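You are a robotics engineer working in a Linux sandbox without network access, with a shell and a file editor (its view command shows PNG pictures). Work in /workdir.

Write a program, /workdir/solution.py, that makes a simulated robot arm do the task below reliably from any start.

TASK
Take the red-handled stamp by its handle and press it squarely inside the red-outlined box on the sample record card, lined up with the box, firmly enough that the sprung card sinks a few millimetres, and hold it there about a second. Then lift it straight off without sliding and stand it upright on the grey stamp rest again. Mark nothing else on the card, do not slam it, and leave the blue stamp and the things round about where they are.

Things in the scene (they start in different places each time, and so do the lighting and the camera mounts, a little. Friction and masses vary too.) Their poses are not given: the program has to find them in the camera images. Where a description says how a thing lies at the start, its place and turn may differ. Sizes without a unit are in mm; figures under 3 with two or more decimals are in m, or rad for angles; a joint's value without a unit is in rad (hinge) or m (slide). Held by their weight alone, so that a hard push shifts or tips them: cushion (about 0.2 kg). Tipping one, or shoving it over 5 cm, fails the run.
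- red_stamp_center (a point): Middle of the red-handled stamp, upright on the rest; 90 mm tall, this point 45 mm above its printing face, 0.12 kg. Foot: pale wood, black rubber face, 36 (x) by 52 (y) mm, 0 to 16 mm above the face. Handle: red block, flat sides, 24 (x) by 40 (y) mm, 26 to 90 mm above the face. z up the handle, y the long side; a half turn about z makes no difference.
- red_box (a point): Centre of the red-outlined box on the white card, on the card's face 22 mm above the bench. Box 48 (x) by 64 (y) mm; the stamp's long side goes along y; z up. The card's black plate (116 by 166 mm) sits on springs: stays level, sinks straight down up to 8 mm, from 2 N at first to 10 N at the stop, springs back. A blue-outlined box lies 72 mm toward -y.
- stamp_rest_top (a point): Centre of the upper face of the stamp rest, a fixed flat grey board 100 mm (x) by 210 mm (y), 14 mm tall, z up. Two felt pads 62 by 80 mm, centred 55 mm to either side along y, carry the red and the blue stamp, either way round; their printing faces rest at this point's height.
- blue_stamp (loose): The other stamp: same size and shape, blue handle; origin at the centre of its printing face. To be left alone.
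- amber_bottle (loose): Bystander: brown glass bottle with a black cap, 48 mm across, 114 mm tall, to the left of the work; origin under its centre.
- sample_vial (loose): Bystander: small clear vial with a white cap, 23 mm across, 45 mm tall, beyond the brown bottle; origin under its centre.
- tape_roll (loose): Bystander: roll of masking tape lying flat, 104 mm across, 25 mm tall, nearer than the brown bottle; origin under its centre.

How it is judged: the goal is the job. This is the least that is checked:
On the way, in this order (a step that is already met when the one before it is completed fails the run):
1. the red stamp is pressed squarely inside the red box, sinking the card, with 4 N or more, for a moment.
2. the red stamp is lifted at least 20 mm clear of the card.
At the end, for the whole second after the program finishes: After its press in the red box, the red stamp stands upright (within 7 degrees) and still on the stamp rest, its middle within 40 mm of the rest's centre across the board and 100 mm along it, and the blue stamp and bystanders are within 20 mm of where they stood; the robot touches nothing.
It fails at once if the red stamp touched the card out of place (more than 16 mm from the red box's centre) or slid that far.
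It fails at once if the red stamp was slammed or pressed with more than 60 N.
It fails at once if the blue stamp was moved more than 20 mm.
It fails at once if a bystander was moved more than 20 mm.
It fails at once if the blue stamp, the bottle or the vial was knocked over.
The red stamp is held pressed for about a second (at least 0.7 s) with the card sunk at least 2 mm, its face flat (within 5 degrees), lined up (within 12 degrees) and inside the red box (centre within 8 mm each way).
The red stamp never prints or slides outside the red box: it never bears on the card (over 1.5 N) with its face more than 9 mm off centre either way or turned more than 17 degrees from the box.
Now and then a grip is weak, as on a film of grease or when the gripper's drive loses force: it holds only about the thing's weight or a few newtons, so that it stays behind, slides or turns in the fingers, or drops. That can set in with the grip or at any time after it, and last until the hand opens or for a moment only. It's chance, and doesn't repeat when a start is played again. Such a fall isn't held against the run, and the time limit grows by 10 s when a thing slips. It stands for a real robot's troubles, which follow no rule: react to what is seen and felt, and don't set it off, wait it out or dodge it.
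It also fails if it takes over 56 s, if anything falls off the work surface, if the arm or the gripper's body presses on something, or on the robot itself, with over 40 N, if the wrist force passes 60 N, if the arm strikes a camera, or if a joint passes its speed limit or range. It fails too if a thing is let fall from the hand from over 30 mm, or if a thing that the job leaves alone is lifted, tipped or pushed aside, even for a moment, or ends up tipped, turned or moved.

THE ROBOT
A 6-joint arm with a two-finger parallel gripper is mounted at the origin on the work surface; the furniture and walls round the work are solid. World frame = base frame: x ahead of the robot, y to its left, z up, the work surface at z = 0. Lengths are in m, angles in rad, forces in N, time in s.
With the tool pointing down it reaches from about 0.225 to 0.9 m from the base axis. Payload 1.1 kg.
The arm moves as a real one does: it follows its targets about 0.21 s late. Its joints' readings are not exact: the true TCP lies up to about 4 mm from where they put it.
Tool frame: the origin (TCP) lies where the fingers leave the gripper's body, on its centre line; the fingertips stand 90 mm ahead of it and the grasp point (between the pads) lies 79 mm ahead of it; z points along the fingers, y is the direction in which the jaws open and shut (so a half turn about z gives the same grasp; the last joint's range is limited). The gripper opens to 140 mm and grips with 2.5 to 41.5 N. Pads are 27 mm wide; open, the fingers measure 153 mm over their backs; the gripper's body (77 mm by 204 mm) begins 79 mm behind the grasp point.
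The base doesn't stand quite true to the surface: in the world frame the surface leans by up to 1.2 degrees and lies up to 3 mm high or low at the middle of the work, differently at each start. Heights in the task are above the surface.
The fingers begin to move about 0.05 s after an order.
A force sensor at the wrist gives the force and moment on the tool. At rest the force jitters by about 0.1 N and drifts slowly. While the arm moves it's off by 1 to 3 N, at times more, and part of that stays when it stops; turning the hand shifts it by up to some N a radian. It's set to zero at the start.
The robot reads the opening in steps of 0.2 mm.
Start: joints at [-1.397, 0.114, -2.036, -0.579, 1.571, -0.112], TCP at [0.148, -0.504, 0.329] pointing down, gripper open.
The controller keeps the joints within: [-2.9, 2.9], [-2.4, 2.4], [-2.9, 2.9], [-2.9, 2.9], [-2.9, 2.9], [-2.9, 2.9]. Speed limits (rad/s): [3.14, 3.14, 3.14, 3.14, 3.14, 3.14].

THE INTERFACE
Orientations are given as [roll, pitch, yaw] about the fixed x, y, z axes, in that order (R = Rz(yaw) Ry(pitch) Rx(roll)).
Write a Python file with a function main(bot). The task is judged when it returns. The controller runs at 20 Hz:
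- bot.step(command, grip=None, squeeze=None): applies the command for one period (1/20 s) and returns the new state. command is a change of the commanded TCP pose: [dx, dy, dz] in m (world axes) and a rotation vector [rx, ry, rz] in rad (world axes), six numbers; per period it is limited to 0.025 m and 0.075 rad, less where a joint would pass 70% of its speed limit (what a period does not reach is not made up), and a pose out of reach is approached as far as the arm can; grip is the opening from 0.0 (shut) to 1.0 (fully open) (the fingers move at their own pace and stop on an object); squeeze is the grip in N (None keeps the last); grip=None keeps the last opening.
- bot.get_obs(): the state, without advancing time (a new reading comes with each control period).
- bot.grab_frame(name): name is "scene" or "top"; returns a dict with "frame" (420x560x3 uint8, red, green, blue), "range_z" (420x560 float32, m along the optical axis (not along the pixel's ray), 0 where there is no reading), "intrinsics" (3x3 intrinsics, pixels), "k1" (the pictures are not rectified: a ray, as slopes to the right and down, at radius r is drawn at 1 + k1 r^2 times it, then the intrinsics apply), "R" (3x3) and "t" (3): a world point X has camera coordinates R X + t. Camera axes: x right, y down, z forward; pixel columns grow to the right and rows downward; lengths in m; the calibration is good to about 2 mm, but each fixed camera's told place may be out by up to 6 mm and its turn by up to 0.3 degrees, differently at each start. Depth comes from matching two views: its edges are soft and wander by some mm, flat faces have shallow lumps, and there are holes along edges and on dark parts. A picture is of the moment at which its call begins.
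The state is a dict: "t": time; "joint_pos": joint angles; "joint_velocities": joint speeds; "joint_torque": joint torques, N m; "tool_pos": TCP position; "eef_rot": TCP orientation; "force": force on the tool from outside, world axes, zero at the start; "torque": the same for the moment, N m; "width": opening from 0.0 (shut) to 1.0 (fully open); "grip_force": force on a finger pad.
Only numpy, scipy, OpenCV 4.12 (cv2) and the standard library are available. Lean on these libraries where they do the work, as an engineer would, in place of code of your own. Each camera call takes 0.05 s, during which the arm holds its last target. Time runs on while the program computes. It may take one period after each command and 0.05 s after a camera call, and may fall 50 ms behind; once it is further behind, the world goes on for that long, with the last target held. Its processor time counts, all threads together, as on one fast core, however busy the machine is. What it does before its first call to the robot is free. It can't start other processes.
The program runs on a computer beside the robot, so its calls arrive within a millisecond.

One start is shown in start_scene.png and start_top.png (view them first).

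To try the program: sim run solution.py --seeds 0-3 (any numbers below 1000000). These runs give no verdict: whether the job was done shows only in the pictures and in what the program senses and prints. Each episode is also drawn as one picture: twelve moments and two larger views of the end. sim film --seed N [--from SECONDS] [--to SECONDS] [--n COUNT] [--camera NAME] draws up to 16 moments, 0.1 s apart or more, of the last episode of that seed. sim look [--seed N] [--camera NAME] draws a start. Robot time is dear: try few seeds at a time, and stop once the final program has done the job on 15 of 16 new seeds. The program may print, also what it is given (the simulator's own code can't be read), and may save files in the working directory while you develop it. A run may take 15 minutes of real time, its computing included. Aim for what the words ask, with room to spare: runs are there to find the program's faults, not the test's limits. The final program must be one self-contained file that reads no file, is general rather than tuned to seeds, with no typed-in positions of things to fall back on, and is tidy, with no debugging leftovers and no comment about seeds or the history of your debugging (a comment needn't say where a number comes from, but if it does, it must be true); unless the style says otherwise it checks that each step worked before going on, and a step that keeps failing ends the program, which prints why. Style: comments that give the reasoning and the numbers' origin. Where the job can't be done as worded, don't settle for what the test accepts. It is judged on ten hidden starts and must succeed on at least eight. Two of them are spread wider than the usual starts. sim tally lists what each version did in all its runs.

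View /workdir/start_scene.png

View /workdir/start_top.png

```bash
cd /workdir; ls -la; sim --help; sim run --help; python3 -V; nproc
```

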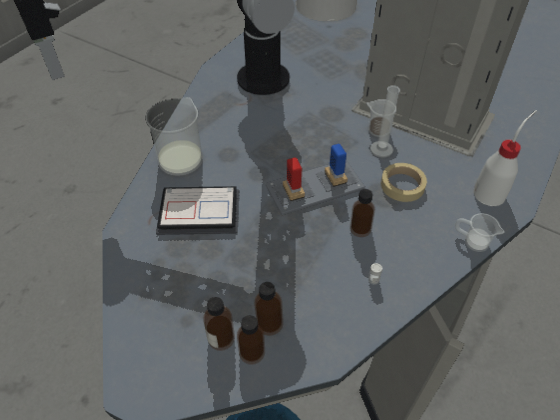

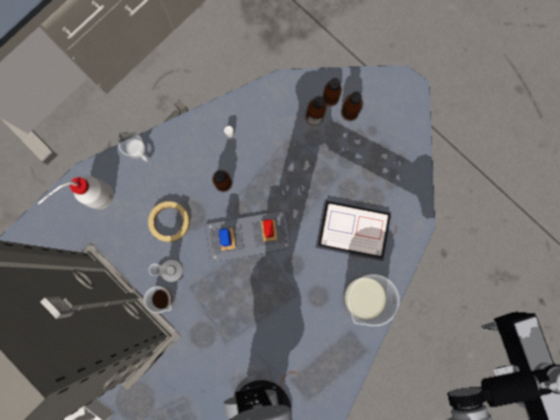

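```text
total 588
drwxr-xr-x  3 agent agent   4096 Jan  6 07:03 .
drwxr-xr-x 23 root  root    4096 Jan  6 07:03 ..
drwxr-xr-x  2 agent agent   4096 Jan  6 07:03 pics
-rw-r--r--  1 agent agent 271682 Jan  1  1970 start_scene.png
-rw-r--r--  1 agent agent 312012 Jan  1  1970 start_top.png
usage: sim [-h] {run,look,film,tally} ...

positional arguments:
  {run,look,film,tally}

options:
  -h, --help            show this help message and exit
usage: sim run [-h] [--seeds SEEDS] [--film] program

positional arguments:
  program

options:
  -h, --help     show this help message and exit
  --seeds SEEDS
  --film
Python 3.13.15
4
```

```bash
cd /workdir; mkdir -p data; cat > cap.py <<'E'
import numpy as np, pickle, time, os
def main(bot):
    o=bot.get_obs(); print(o)
    d={'obs':o}
    for n in ('scene','top'):
        d[n]=[bot.grab_frame(n) for i in range(4)]
        f=d[n][0]; print(n,f['intrinsics'],f['k1'],f['R'],f['t'],-f['R'].T@f['t'])
    k=len(os.listdir('/workdir/data'))
    pickle.dump(d,open(f'/workdir/data/c{k}.pkl','wb'))
E
sim run cap.py --seeds 0-1; ls data pics; sim look --help; sim film --help; sim tally
```

```text
seed 0: ran (1.7 s)
  peaks (forces smoothed over 0.04 s; joint_speed as a share of its limit): {'wrist_N': 0.02, 'joint_speed': 0.0}
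  printed:
    {'t': 0.0, 'joint_pos': array([-1.39699936,  0.11381637, -2.03698977, -0.57775864,  1.5708012 ,
           -0.1120061 ]), 'joint_velocities': array([ 4.95367860e-04, -5.26053841e-04, -1.26086508e-03, -5.18663611e-04,
           -7.49936306e-04, -2.61041892e-07]), 'joint_torque': array([-4.94511663e-02, -1.43668128e+01,  1.03269883e+01, -2.16077717e+00,
           -2.12063741e-03,  2.45493913e-03]), 'tool_pos': array([ 0.14791104, -0.50312525,  0.32801191]), 'eef_rot': array([-3.14133620e+00,  2.23651288e-03, -1.28499298e+00]), 'force': array([0., 0., 0.]), 'torque': array([-9.14270640e-05, -1.28640800e-03,  7.78161578e-04]), 'grip_force': 0.0, 'width': 0.9997493554855343}
    scene [[520.7576339    0.         281.15628522]
     [  0.         520.7576339  206.61686142]
     [  0.           0.           1.        ]] -0.03624541932582924 [[ 0.26892191  0.96315493 -0.0036876 ]
     [ 0.70821411 -0.20033196 -0.6769785 ]
     [-0.65277392  0.17944274 -0.73599356]] [-0.07384239 -0.31603709  1.47293838] [ 1.20517552 -0.25649877  0.86985054]
    top [[538.06171612   0.         278.9518162 ]
     [  0.         538.06171612 207.72340208]
     [  0.           0.           1.        ]] -0.01334412675427125 [[ 0.00261323 -0.99995696 -0.00890197]
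     [-0.98744659 -0.00117442 -0.1579489 ]
     [ 0.15793165  0.00920298 -0.98740716]] [-0.03604473  0.53219174  1.29953707] [ 0.32036708 -0.04737778  1.36691044]
seed 1: ran (1.7 s)
  peaks (forces smoothed over 0.04 s; joint_speed as a share of its limit): {'wrist_N': 0.02, 'joint_speed': 0.0}
  printed:
    {'t': 0.0, 'joint_pos': array([-1.39701123,  0.11446783, -2.0369876 , -0.57776564,  1.57078911,
           -0.11199866]), 'joint_velocities': array([-1.84991224e-04,  1.50744469e-04, -9.16209714e-04, -8.82030374e-05,
            1.35634203e-03,  8.89198232e-04]), 'joint_torque': array([ 2.12906718e-01, -1.26096465e+01,  1.02695256e+01, -2.15108564e+00,
            2.09724728e-02,  5.98830372e-03]), 'tool_pos': array([ 0.14791295, -0.50318188,  0.3276745 ]), 'eef_rot': array([-3.14127643e+00,  2.87613504e-03, -1.28501210e+00]), 'force': array([0., 0., 0.]), 'torque': array([0.0149102 , 0.00993956, 0.00561833]), 'grip_force': 0.0, 'width': 0.9997493554855343}
    scene [[520.7576339    0.         281.15628522]
     [  0.         520.7576339  206.61686142]
     [  0.           0.           1.        ]] -0.03624541932582924 [[ 0.26787994  0.96344678 -0.00326192]
     [ 0.71796431 -0.20188059 -0.66616175]
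     [-0.64246991  0.17610943 -0.74580017]] [-0.10897896 -0.359588    1.47560393] [ 1.23539575 -0.22746617  0.8606064 ]
    top [[538.06171612   0.         278.9518162 ]
     [  0.         538.06171612 207.72340208]
     [  0.           0.           1.        ]] -0.01334412675427125 [[-0.01906725 -0.99980275  0.00555811]
     [-0.99288696  0.01828132 -0.11764897]
     [ 0.11752415 -0.00776181 -0.99303969]] [-0.04240226  0.50082984  1.31249287] [ 0.34220931 -0.04136241  1.36251531]
2 run
data:
c0.pkl
c1.pkl

pics:
usage: sim look [-h] [--seed SEED] [--camera CAMERA]

options:
  -h, --help       show this help message and exit
  --seed SEED
  --camera CAMERA
usage: sim film [-h] [--seed SEED] [--from START] [--to STOP] [--n N]
                [--camera CAMERA]

options:
  -h, --help       show this help message and exit
  --seed SEED
  --from START
  --to STOP
  --n N
  --camera CAMERA
version 1, cap.py: 2 runs, on seeds 0-1; peak wrist force 0 N, highest fall 0 mm, largest shift of a thing to be left alone 0 mm
The program as it stands hasn't run.
```

```bash
cd /workdir; sim run cap.py --seeds 2-9 | grep seed; cat > v.py <<'E'
import pickle,cv2,numpy as np
for n in ('scene','top'):
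    ims=[pickle.load(open(f'data/c{k}.pkl','rb'))[n][0]['frame'][...,::-1] for k in range(1,10)]
    cv2.imwrite(f'pics/all_{n}.png',np.vstack([np.hstack(ims[i:i+3]) for i in (0,3,6)]))
E
python3 v.py; ls pics data
```

View /workdir/pics/all_scene.png

View /workdir/pics/all_top.png

```text
seed 2: ran (1.7 s)
seed 3: ran (1.7 s)
seed 4: ran (1.7 s)
seed 5: ran (1.7 s)
seed 6: ran (1.7 s)
seed 7: ran (1.7 s)
seed 8: ran (1.7 s)
seed 9: ran (1.7 s)
data:
c0.pkl
c1.pkl
c2.pkl
c3.pkl
c4.pkl
c5.pkl
c6.pkl
c7.pkl
c8.pkl
c9.pkl

pics:
all_scene.png
all_top.png
```

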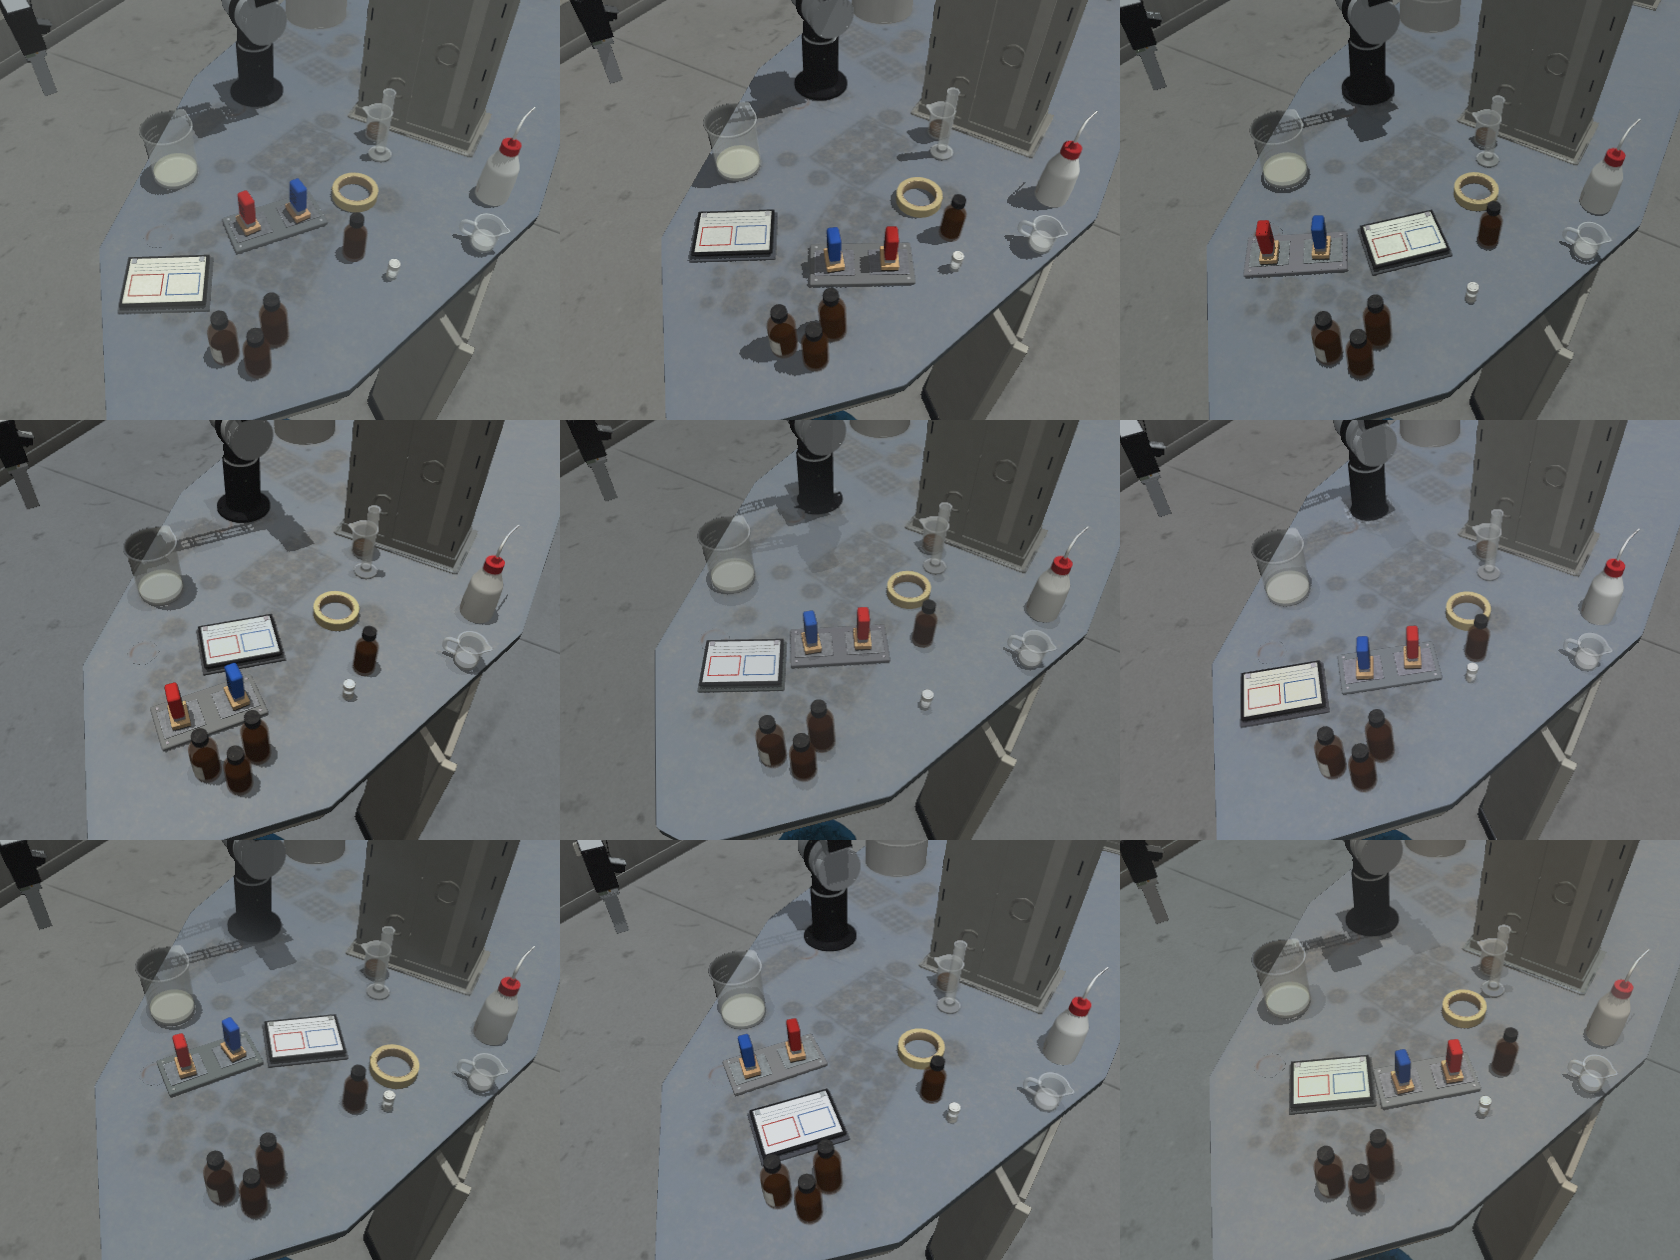

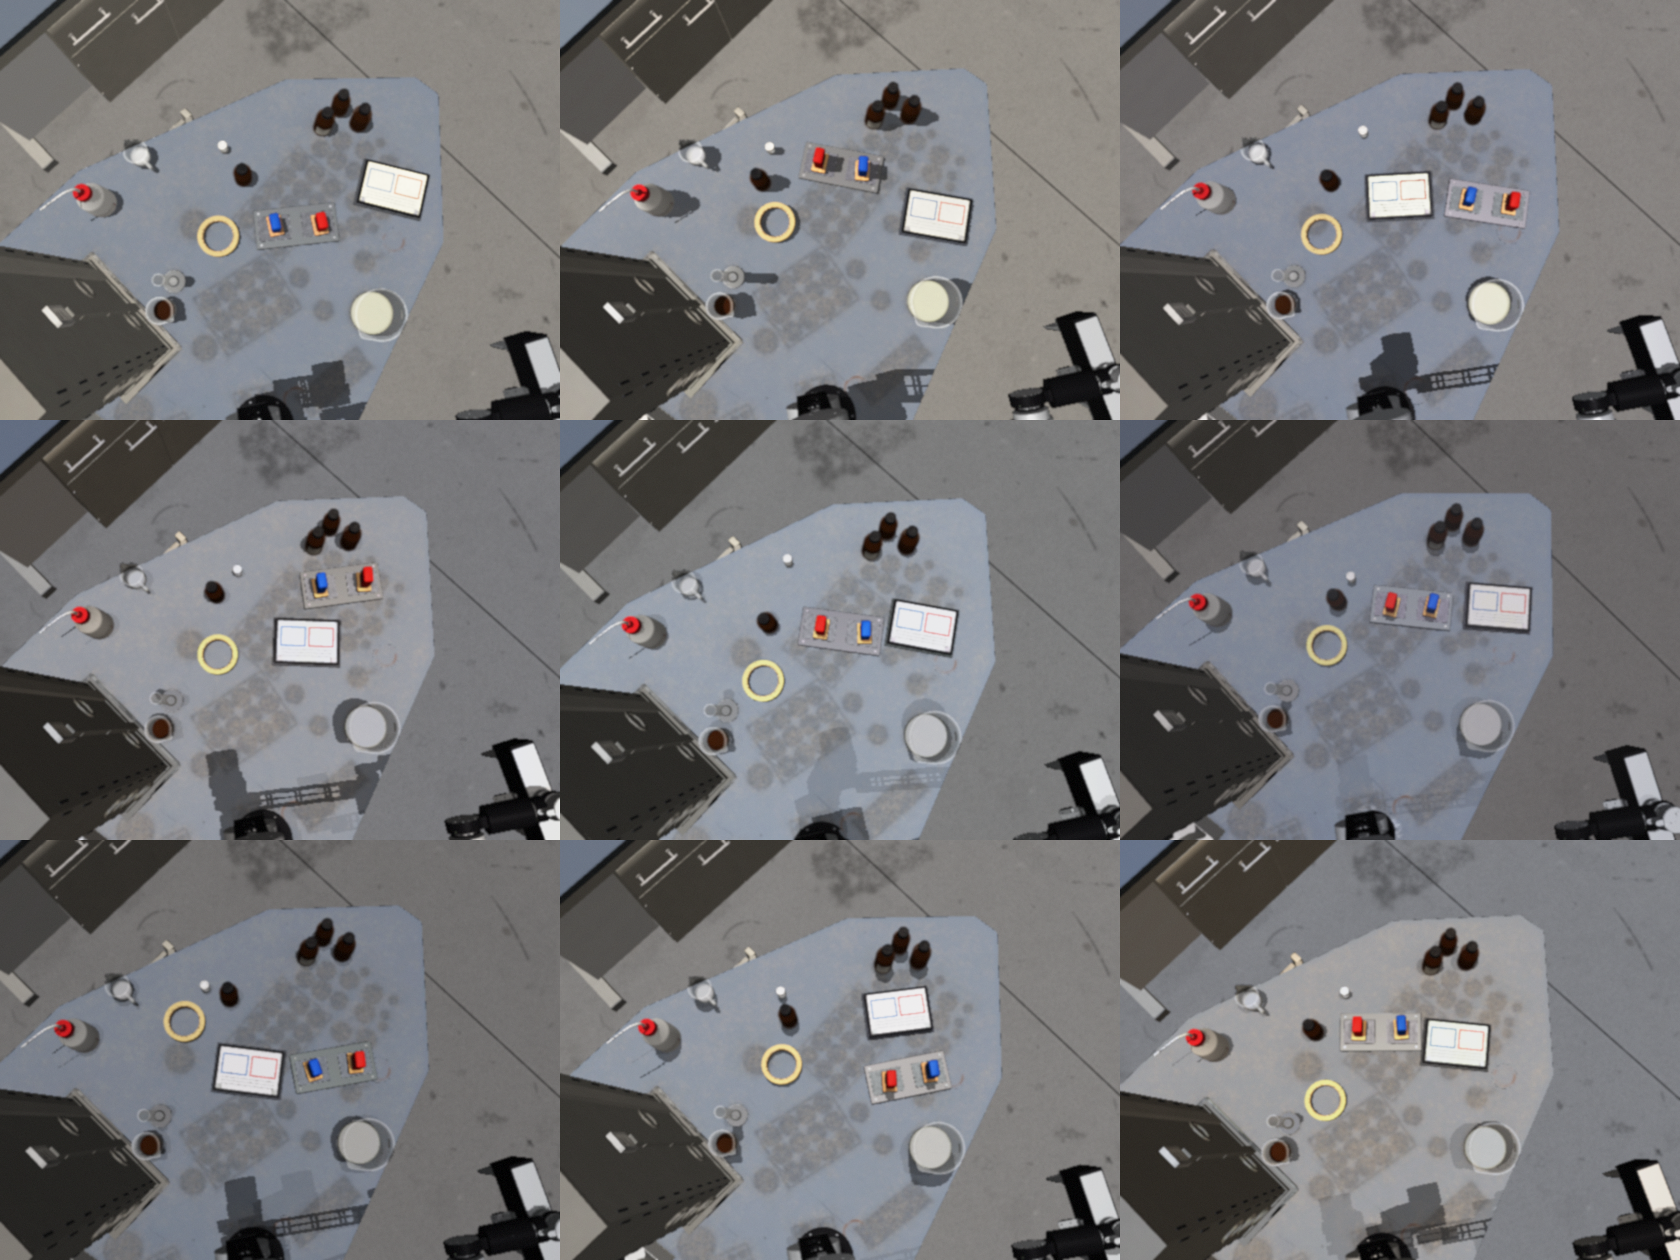

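```bash
cd /workdir; cat > lib0.py <<'E'
import pickle,cv2,numpy as np
def load(k): return pickle.load(open(f'/workdir/data/c{k}.pkl','rb'))
def rays(f):
    K=f['intrinsics'];v,u=np.mgrid[:420,:560]
    d=np.stack([(u-K[0,2])/K[0,0],(v-K[1,2])/K[1,1]],-1);p=d.copy()
    for i in range(5): p=d/(1+f['k1']*(p**2).sum(-1,keepdims=True))
    return np.dstack([p,np.ones((420,560))])
def cloud(f,z=None):
    z=f['range_z'] if z is None else z
    return (rays(f)*z[...,None]-f['t'])@f['R']
def proj(f,X):
    c=X@f['R'].T+f['t'];p=c[...,:2]/c[...,2:];p=p*(1+f['k1']*(p**2).sum(-1,keepdims=True));K=f['intrinsics']
    return p*[K[0,0],K[1,1]]+K[:2,2]
E
cat > v.py <<'E'
from lib0 import *
rows=[]
for k,n,(x,y) in [(5,'top',(225,160)),(5,'scene',(130,165)),(6,'top',(240,140))]:
    d=load(k)[n];f=d[0]
    im=np.mean([g['frame'] for g in d],0).astype(np.uint8)[y:y+110,x:x+210,::-1]
    P=cloud(f);h=np.clip((P[...,2]+.02)/.14*255,0,255).astype(np.uint8);h=cv2.applyColorMap(h,cv2.COLORMAP_TURBO);h[f['range_z']==0]=0
    rows.append(cv2.resize(np.hstack([im,h[y:y+110,x:x+210]]),None,fx=4.5,fy=4.5,interpolation=cv2.INTER_NEAREST))
    print(np.std(d[0]['frame'].astype(float)-d[1]['frame']), np.median(abs(d[0]['range_z']-d[1]['range_z'])))
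cv2.imwrite('pics/z.png',np.vstack(rows))
rows=[]
for n in('scene','top'):
    f=load(5)[n][0];P=cloud(f)
    r=[]
    for lo,hi in((-.02,.02),(-.02,.3)):
        h=np.clip((P[...,2]-lo)/(hi-lo)*255,0,255).astype(np.uint8);h=cv2.applyColorMap(h,cv2.COLORMAP_TURBO);h[f['range_z']==0]=0;r.append(h)
    rows.append(np.hstack(r))
cv2.imwrite('pics/h.png',cv2.resize(np.vstack(rows),None,fx=1.5,fy=1.5))
E
python3 v.py
```

View /workdir/pics/z.png

View /workdir/pics/h.png

```text
1.5021570268844624 0.004203558
0.9329915440955535 0.0033592582
1.543941767032662 0.004234731
```

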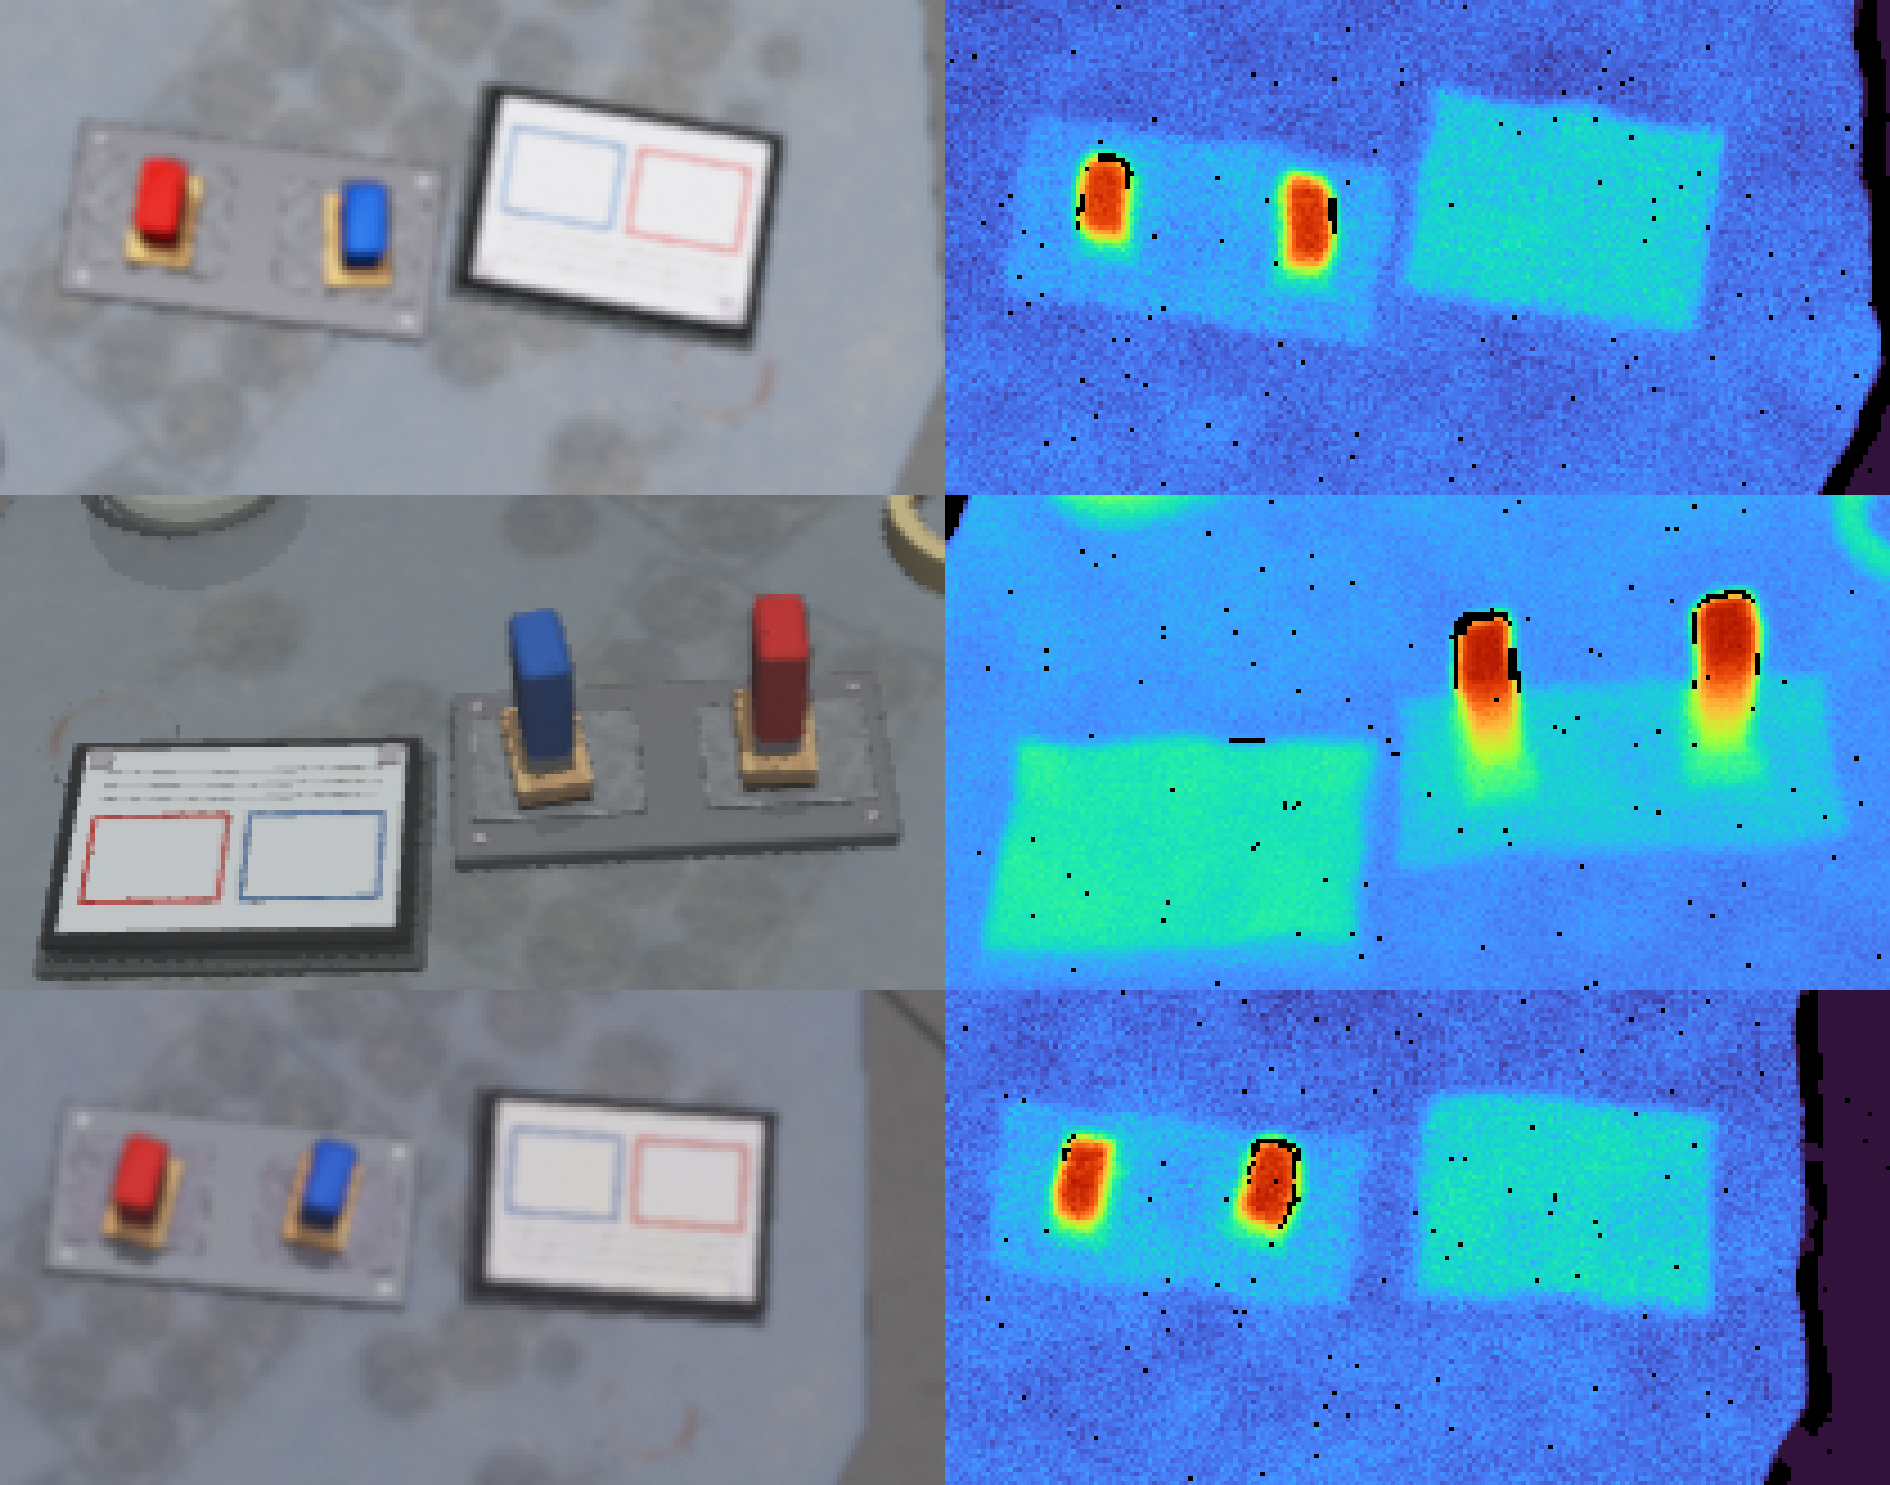

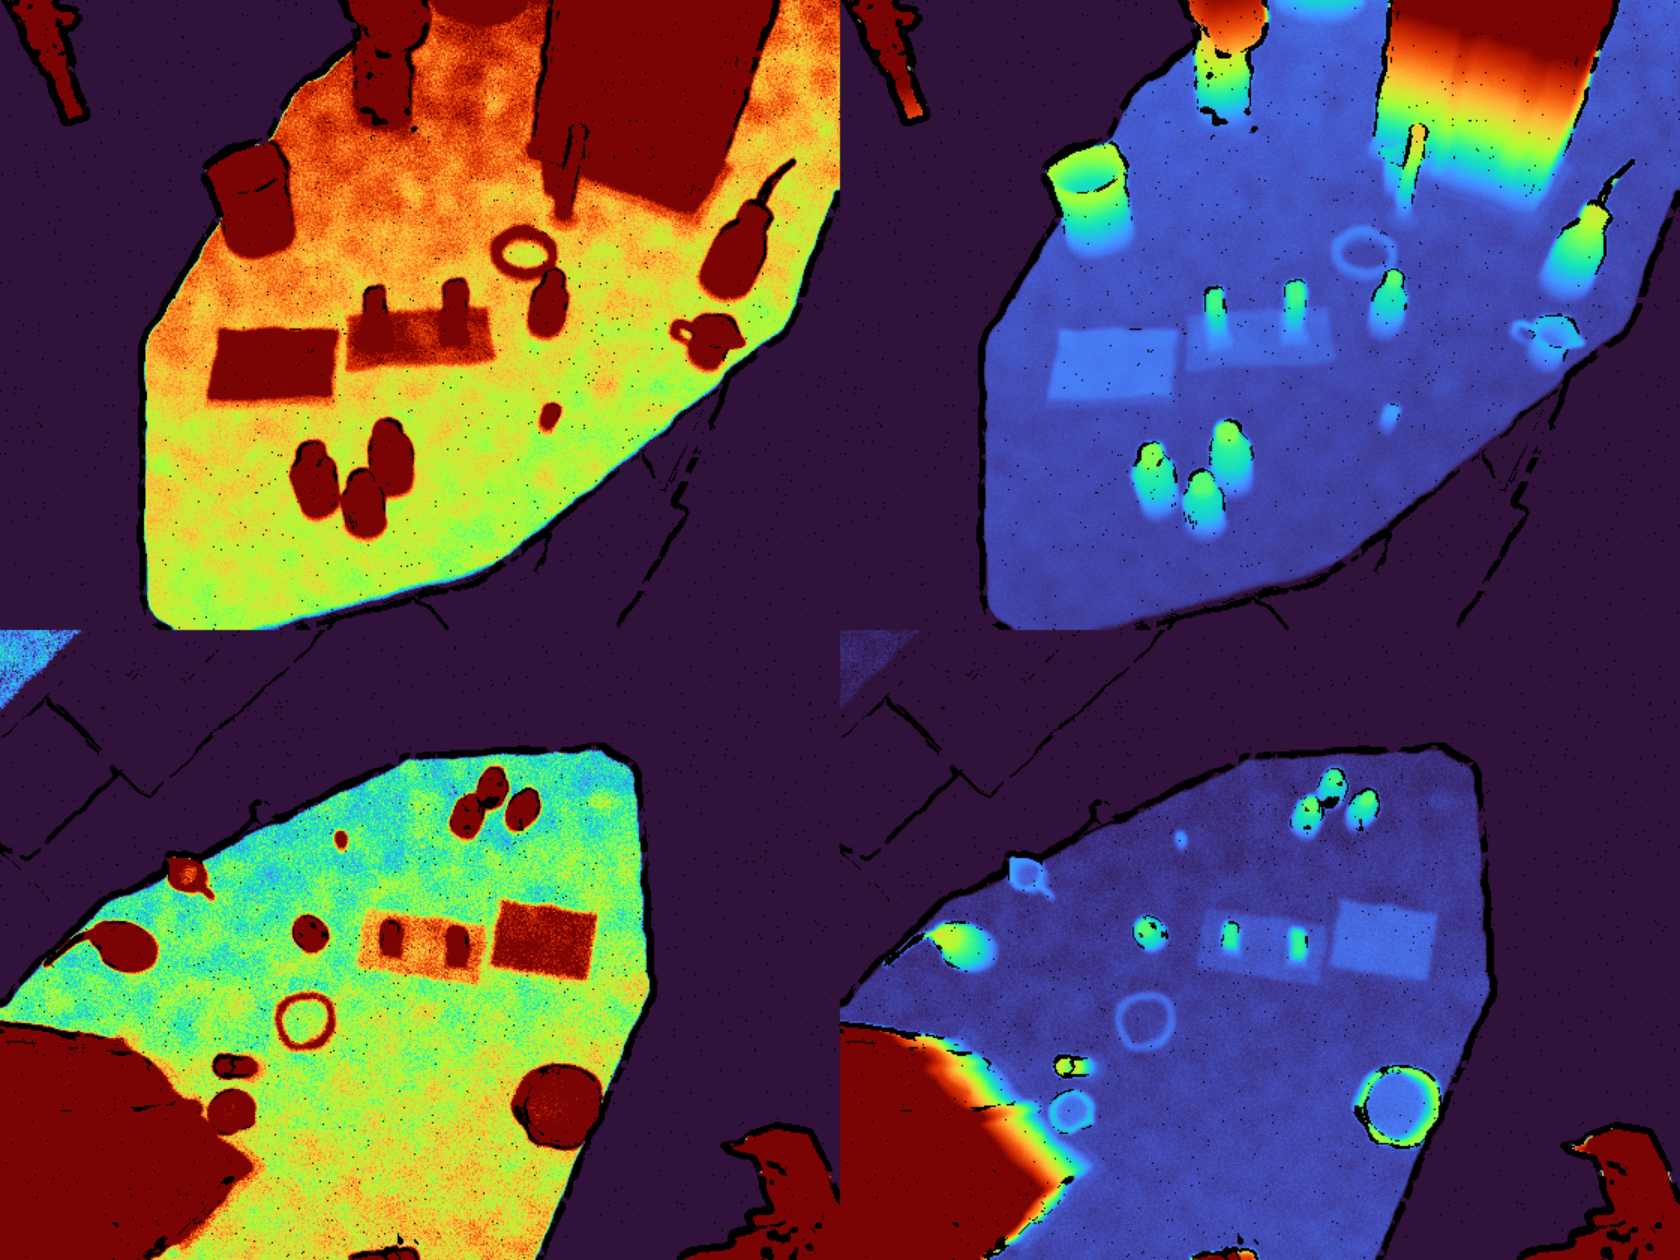

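```bash
cd /workdir; cat > v.py <<'E'
from lib0 import *
for k in range(10):
  d=load(k)
  for n in('scene','top'):
    f=d[n][0];z=np.median([g['range_z'] for g in d[n]],0);P=cloud(f,z)
    m=(z>0)&(P[...,0]>.3)&(P[...,0]<.8)&(abs(P[...,1]+.1)<.3)&(abs(P[...,2])<.03);Q=P[m];A=np.c_[Q[:,0]-.55,Q[:,1]+.12,np.ones(len(Q))];w=np.ones(len(Q),bool)
    for th in(.01,.006,.004,.004,.004):
        c=np.linalg.lstsq(A[w],Q[w,2])[0];w=abs(A@c-Q[:,2])<th
    H=P[...,2]-(c[0]*(P[...,0]-.55)+c[1]*(P[...,1]+.12)+c[2])
    im=f['frame'].astype(int);r=(im[...,0]>1.8*im[...,1])&(im[...,0]>1.8*im[...,2])&(H>.095)&(H<.115)&(P[...,1]<.15)&(P[...,0]<.72)&(z>0)&(im[...,0]>110)
    b=(z>0)&(np.hypot(P[...,0]-.27,P[...,1]+.31)<.09)&(H>.08)&(H<.25)
    bb=(z>0)&(np.hypot(P[...,0]-.8,P[...,1]+.22)<.1)&(H>.08)&(H<.25)
    print(k,n,np.degrees(c[:2]).round(2),round(c[2]*1e3,1),(P[r].mean(0)*1e3).round(1),np.median(H[r]).round(4),'beaker',np.percentile(H[b],99).round(3),P[b].max(0).round(3),'bot',np.percentile(H[bb],99).round(3),P[bb].min(0).round(3))
E
python3 v.py
cat > cap2.py <<'E'
import numpy as np, pickle
from scipy.spatial.transform import Rotation as Ro
def main(bot):
    o=bot.get_obs(); p=o['tool_pos'].copy(); R=Ro.from_euler('xyz',o['eef_rot']); log=[];fr=[]
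    def go(q,yaw,T,g=None,pitch=0):
        nonlocal p,R
        Rq=Ro.from_euler('xyz',[np.pi,pitch,yaw]);rv=(Rq*R.inv()).as_rotvec();d=np.array(q)-p;n=int(T*20);s0=0
        for i in range(1,n+1):
            s=(1-np.cos(np.pi*i/n))/2;o=bot.step(np.r_[d,rv]*(s-s0),grip=g);s0=s;log.append((p+d*s,o))
        p=np.array(q);R=Rq
        for i in range(14): o=bot.step(np.zeros(6));log.append((p,o))
        print(o['t'],(o['tool_pos']-p).round(4),o['eef_rot'].round(4),o['joint_pos'].round(2),o['force'].round(2),o['width'])
        fr.append((o,{n:[bot.grab_frame(n) for i in range(2)] for n in('scene','top')}))
    go([.53,-.10,.30],0,2.5,.5)
    go([.53,-.10,.23],0,.8,.5)
    go([.53,-.10,.23],0,.3,0)
    go([.53,-.10,.23],-np.pi/2,2,.5)
    go([.6,-.3,.28],0,2,.5,.6)
    pickle.dump((log,fr),open('/workdir/data/g.pkl','wb'))
E
sim run cap2.py --seeds 5
cat > v2.py <<'E'
from lib0 import *
log,fr=pickle.load(open('data/g.pkl','rb'))
rows=[]
for o,d in fr[1:4]:
    r=[]
    for n in('scene','top'):
        f=d[n][0];u,v=proj(f,o['tool_pos']-[0,0,.03]).astype(int);P=cloud(f)
        h=cv2.applyColorMap(np.clip(P[...,2]/.4*255,0,255).astype(np.uint8),cv2.COLORMAP_TURBO);h[f['range_z']==0]=0
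        r+=[a[v-80:v+80,u-75:u+75] for a in(f['frame'][...,::-1],h)]
    rows.append(np.hstack(r))
cv2.imwrite('pics/z.png',cv2.resize(np.vstack(rows),None,fx=3.2,fy=3.2,interpolation=cv2.INTER_NEAREST))
for p,o in log[60:130:2]: print(round(o['t'],2),((o['tool_pos']-p)*1e3).round(1),o['force'].round(2),round(o['width'],3),round(o['grip_force'],1))
E
python3 v2.py
```

View /workdir/pics/z.png

```text
0 scene [-0.96  0.13] -3.1 [459.1 -33.8  99.6] 0.1013 beaker 0.136 [ 0.343 -0.221  0.226] bot 0.126 [ 0.729 -0.261  0.073]
0 top [-1.04  0.12] -3.4 [445.9 -23.4 100.1] 0.1022 beaker 0.245 [ 0.352 -0.234  0.249] bot 0.241 [ 0.729 -0.261  0.072]
1 scene [-0.28  0.88] 6.5 [ 490.5 -133.9  108.3] 0.1024 beaker 0.136 [ 0.323 -0.226  0.167] bot 0.126 [ 0.727 -0.261  0.083]
1 top [-0.15  0.6 ] 4.1 [ 490.  -134.   104.6] 0.1007 beaker 0.139 [ 0.333 -0.225  0.252] bot 0.247 [ 0.732 -0.31   0.083]
2 scene [0.12 1.11] -2.9 [636.9  -0.  101.8] 0.1029 beaker 0.135 [ 0.331 -0.225  0.21 ] bot 0.127 [ 0.727 -0.255  0.075]
2 top [0.35 0.95] 0.5 [639.1  -1.1 106.4] 0.1042 beaker 0.134 [ 0.333 -0.227  0.135] bot 0.126 [ 0.732 -0.257  0.08 ]
3 scene [1.21 0.17] -8.8 [ 521.6 -323.    92.7] 0.1035 beaker 0.139 [ 0.344 -0.222  0.157] bot 0.127 [ 0.719 -0.262  0.075]
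3 top [0.9  0.09] -3.6 [ 519.8 -324.1   95.7] 0.1004 beaker 0.137 [ 0.325 -0.225  0.241] bot 0.128 [ 0.729 -0.265  0.079]
4 scene [-0.15  0.9 ] -3.5 [ 649.  -276.4   96.1] 0.103 beaker 0.14 [ 0.349 -0.22   0.222] bot 0.128 [ 0.727 -0.267  0.074]
4 top [-0.15  0.97] -6.6 [ 640.8 -271.6   92.2] 0.1021 beaker 0.135 [ 0.33  -0.228  0.129] bot 0.129 [ 0.726 -0.295  0.071]
5 scene [-0.94 -0.22] 5.5 [543.7 -15.5 106.8] 0.1024 beaker 0.137 [ 0.351 -0.221  0.222] bot 0.126 [ 0.727 -0.263  0.082]
5 top [-0.86 -0.22] -1.9 [540.1 -11.3  98.7] 0.1014 beaker 0.245 [ 0.352 -0.235  0.252] bot 0.246 [ 0.726 -0.294  0.075]
6 scene [-0.76  0.16] 3.6 [578.6 -34.5 104.8] 0.102 beaker 0.137 [ 0.336 -0.222  0.146] bot 0.127 [ 0.726 -0.263  0.08 ]
6 top [-0.77  0.03] -0.0 [567.  -33.4 100.9] 0.101 beaker 0.137 [ 0.329 -0.223  0.25 ] bot 0.128 [ 0.729 -0.259  0.077]
7 scene [0.37 1.  ] -1.4 [ 468.6 -257.9   97.5] 0.1027 beaker 0.138 [ 0.323 -0.223  0.192] bot 0.126 [ 0.725 -0.259  0.078]
7 top [0.78 1.08] 1.7 [ 470.6 -257.1  101. ] 0.1035 beaker 0.242 [ 0.329 -0.222  0.244] bot 0.246 [ 0.728 -0.276  0.082]
8 scene [-0.82 -0.18] 1.0 [ 440.7 -156.2  104.9] 0.1031 beaker 0.137 [ 0.356 -0.225  0.168] bot 0.128 [ 0.727 -0.256  0.078]
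8 top [-0.77 -0.44] -0.8 [ 440.8 -156.3  102.1] 0.1018 beaker 0.135 [ 0.339 -0.226  0.141] bot 0.127 [ 0.736 -0.253  0.077]
9 scene [-0.18 -0.22] -3.1 [587.1  44.2  98.3] 0.1031 beaker 0.138 [ 0.337 -0.222  0.139] bot 0.125 [ 0.728 -0.261  0.076]
9 top [-0.55 -0.12] 1.2 [574.9  42.5 101.8] 0.102 beaker 0.135 [ 0.351 -0.225  0.251] bot 0.128 [ 0.729 -0.281  0.079]
seed 5: ran (13.4 s)
  peaks (forces smoothed over 0.04 s; joint_speed as a share of its limit): {'wrist_N': 0.48, 'joint_speed': 0.42}
  printed:
    3.2 [ 0.     -0.0007  0.0008] [ 3.1413e+00 -2.2000e-03 -3.0000e-04] [-0.3   0.19 -2.04 -0.66  1.57 -0.3 ] [-0.13 -0.63  0.1 ] 0.5006087081065598
    4.9 [ 0.0001 -0.0006  0.001 ] [ 3.1413e+00 -2.5000e-03  0.0000e+00] [-0.3   0.31 -2.12 -0.86  1.57 -0.3 ] [-0.12 -0.27  0.06] 0.5006087081065598
    6.1 [ 0.0001 -0.0005  0.0008] [ 3.1414e+00 -2.2000e-03  0.0000e+00] [-0.3   0.31 -2.12 -0.86  1.57 -0.3 ] [-0.09 -0.35  0.15] 0.0029361214551704385
    9.0 [ 0.     -0.0005  0.0007] [ 3.1412e+00 -2.1000e-03 -1.5707e+00] [-0.3   0.31 -2.12 -0.86  1.57  1.27] [ 0.27 -0.13  0.  ] 0.5006087081065598
    11.9 [ 0.0001 -0.0005  0.0008] [ 3.1413  0.5978 -0.    ] [-0.49  0.61 -1.3   0.2   1.3  -0.42] [ 0.28 -0.46  0.04] 0.5006087081065598
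seed 5 drawn, picture: /workdir/pics/film_11_5.png
1 run
3.05 [-0.1 -0.9  0.9] [-0.18 -0.49 -0.11] 0.501 0.0
3.15 [-0.  -0.8  0.8] [-0.3  -0.5  -0.05] 0.501 0.0
3.45 [ 0.1 -0.6  1.4] [-0.25 -0.62 -0.04] 0.501 0.0
3.55 [ 0.1 -0.6  6.4] [-0.16 -0.76  0.04] 0.501 0.0
3.65 [ 0.8 -0.8 14.7] [-0.23  0.15 -0.14] 0.501 0.0
3.75 [ 0.8 -0.8 21.5] [ 0.3  -1.01  0.06] 0.501 0.0
3.85 [ 0.6 -0.7 25.2] [ 0.16 -1.39 -0.87] 0.501 0.0
3.95 [ 0.4 -0.6 25.6] [-0.52 -0.21  0.54] 0.501 0.0
4.05 [ 0.3 -0.6 22.4] [ 0.89 -1.04  0.92] 0.501 0.0
4.15 [ 0.2 -0.6 15.9] [-0.78 -0.53 -0.4 ] 0.501 0.0
4.25 [-0.  -0.5  7.8] [0.51 0.13 0.1 ] 0.501 0.0
4.35 [-0.  -0.5  3.3] [ 0.29 -0.18  0.27] 0.501 0.0
4.45 [ 0.2 -0.6  2. ] [ 0.06 -0.04  0.29] 0.501 0.0
4.55 [ 0.3 -0.6  1.7] [-0.19 -0.48  0.18] 0.501 0.0
4.65 [ 0.2 -0.6  1.4] [ 0.03 -0.33  0.04] 0.501 0.0
4.75 [ 0.2 -0.6  1.2] [-0.12 -0.25  0.16] 0.501 0.0
4.85 [ 0.2 -0.6  1. ] [-0.22 -0.31  0.01] 0.501 0.0
5.15 [ 0.1 -0.5  0.8] [-0.08 -0.25  0.24] 0.501 0.0
5.25 [ 0.1 -0.5  0.8] [-0.1  -0.35  0.12] 0.404 0.0
5.35 [ 0.1 -0.5  0.8] [-0.06 -0.38  0.14] 0.254 0.0
5.45 [ 0.1 -0.5  0.8] [ 0.   -0.44  0.07] 0.1 0.0
5.55 [ 0.1 -0.5  0.8] [ 0.05 -0.43 -0.01] 0.013 0.0
5.65 [ 0.1 -0.5  0.7] [-0.13 -0.37 -0.04] 0.003 0.0
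5.75 [ 0.1 -0.5  0.8] [ 0.01 -0.4   0.07] 0.003 0.0
5.85 [ 0.1 -0.5  0.7] [-0.   -0.48  0.15] 0.003 0.0
5.95 [ 0.1 -0.5  0.7] [-0.04 -0.45  0.06] 0.003 0.0
6.05 [ 0.1 -0.5  0.8] [ 0.03 -0.38  0.03] 0.003 0.0
6.35 [ 0.1 -0.5  0.8] [ 0.03 -0.5   0.13] 0.003 0.0
6.45 [ 0.1 -0.5  0.8] [-0.02 -0.55 -0.07] 0.1 0.0
6.55 [ 0.1 -0.5  0.7] [-0.02 -0.57 -0.12] 0.248 0.0
6.65 [ 0.1 -0.5  0.7] [ 0.55 -0.12  0.33] 0.404 0.0
6.75 [ 0.1 -0.5  0.7] [-0.07 -1.49  0.16] 0.487 0.0
6.85 [ 0.1 -0.5  0.8] [ 0.5   0.09 -0.93] 0.499 0.0
6.95 [ 0.1 -0.6  0.7] [ 0.13  0.13 -1.17] 0.499 0.0
7.05 [ 0.1 -0.6  0.8] [ 0.13 -0.13  0.18] 0.501 0.0
```

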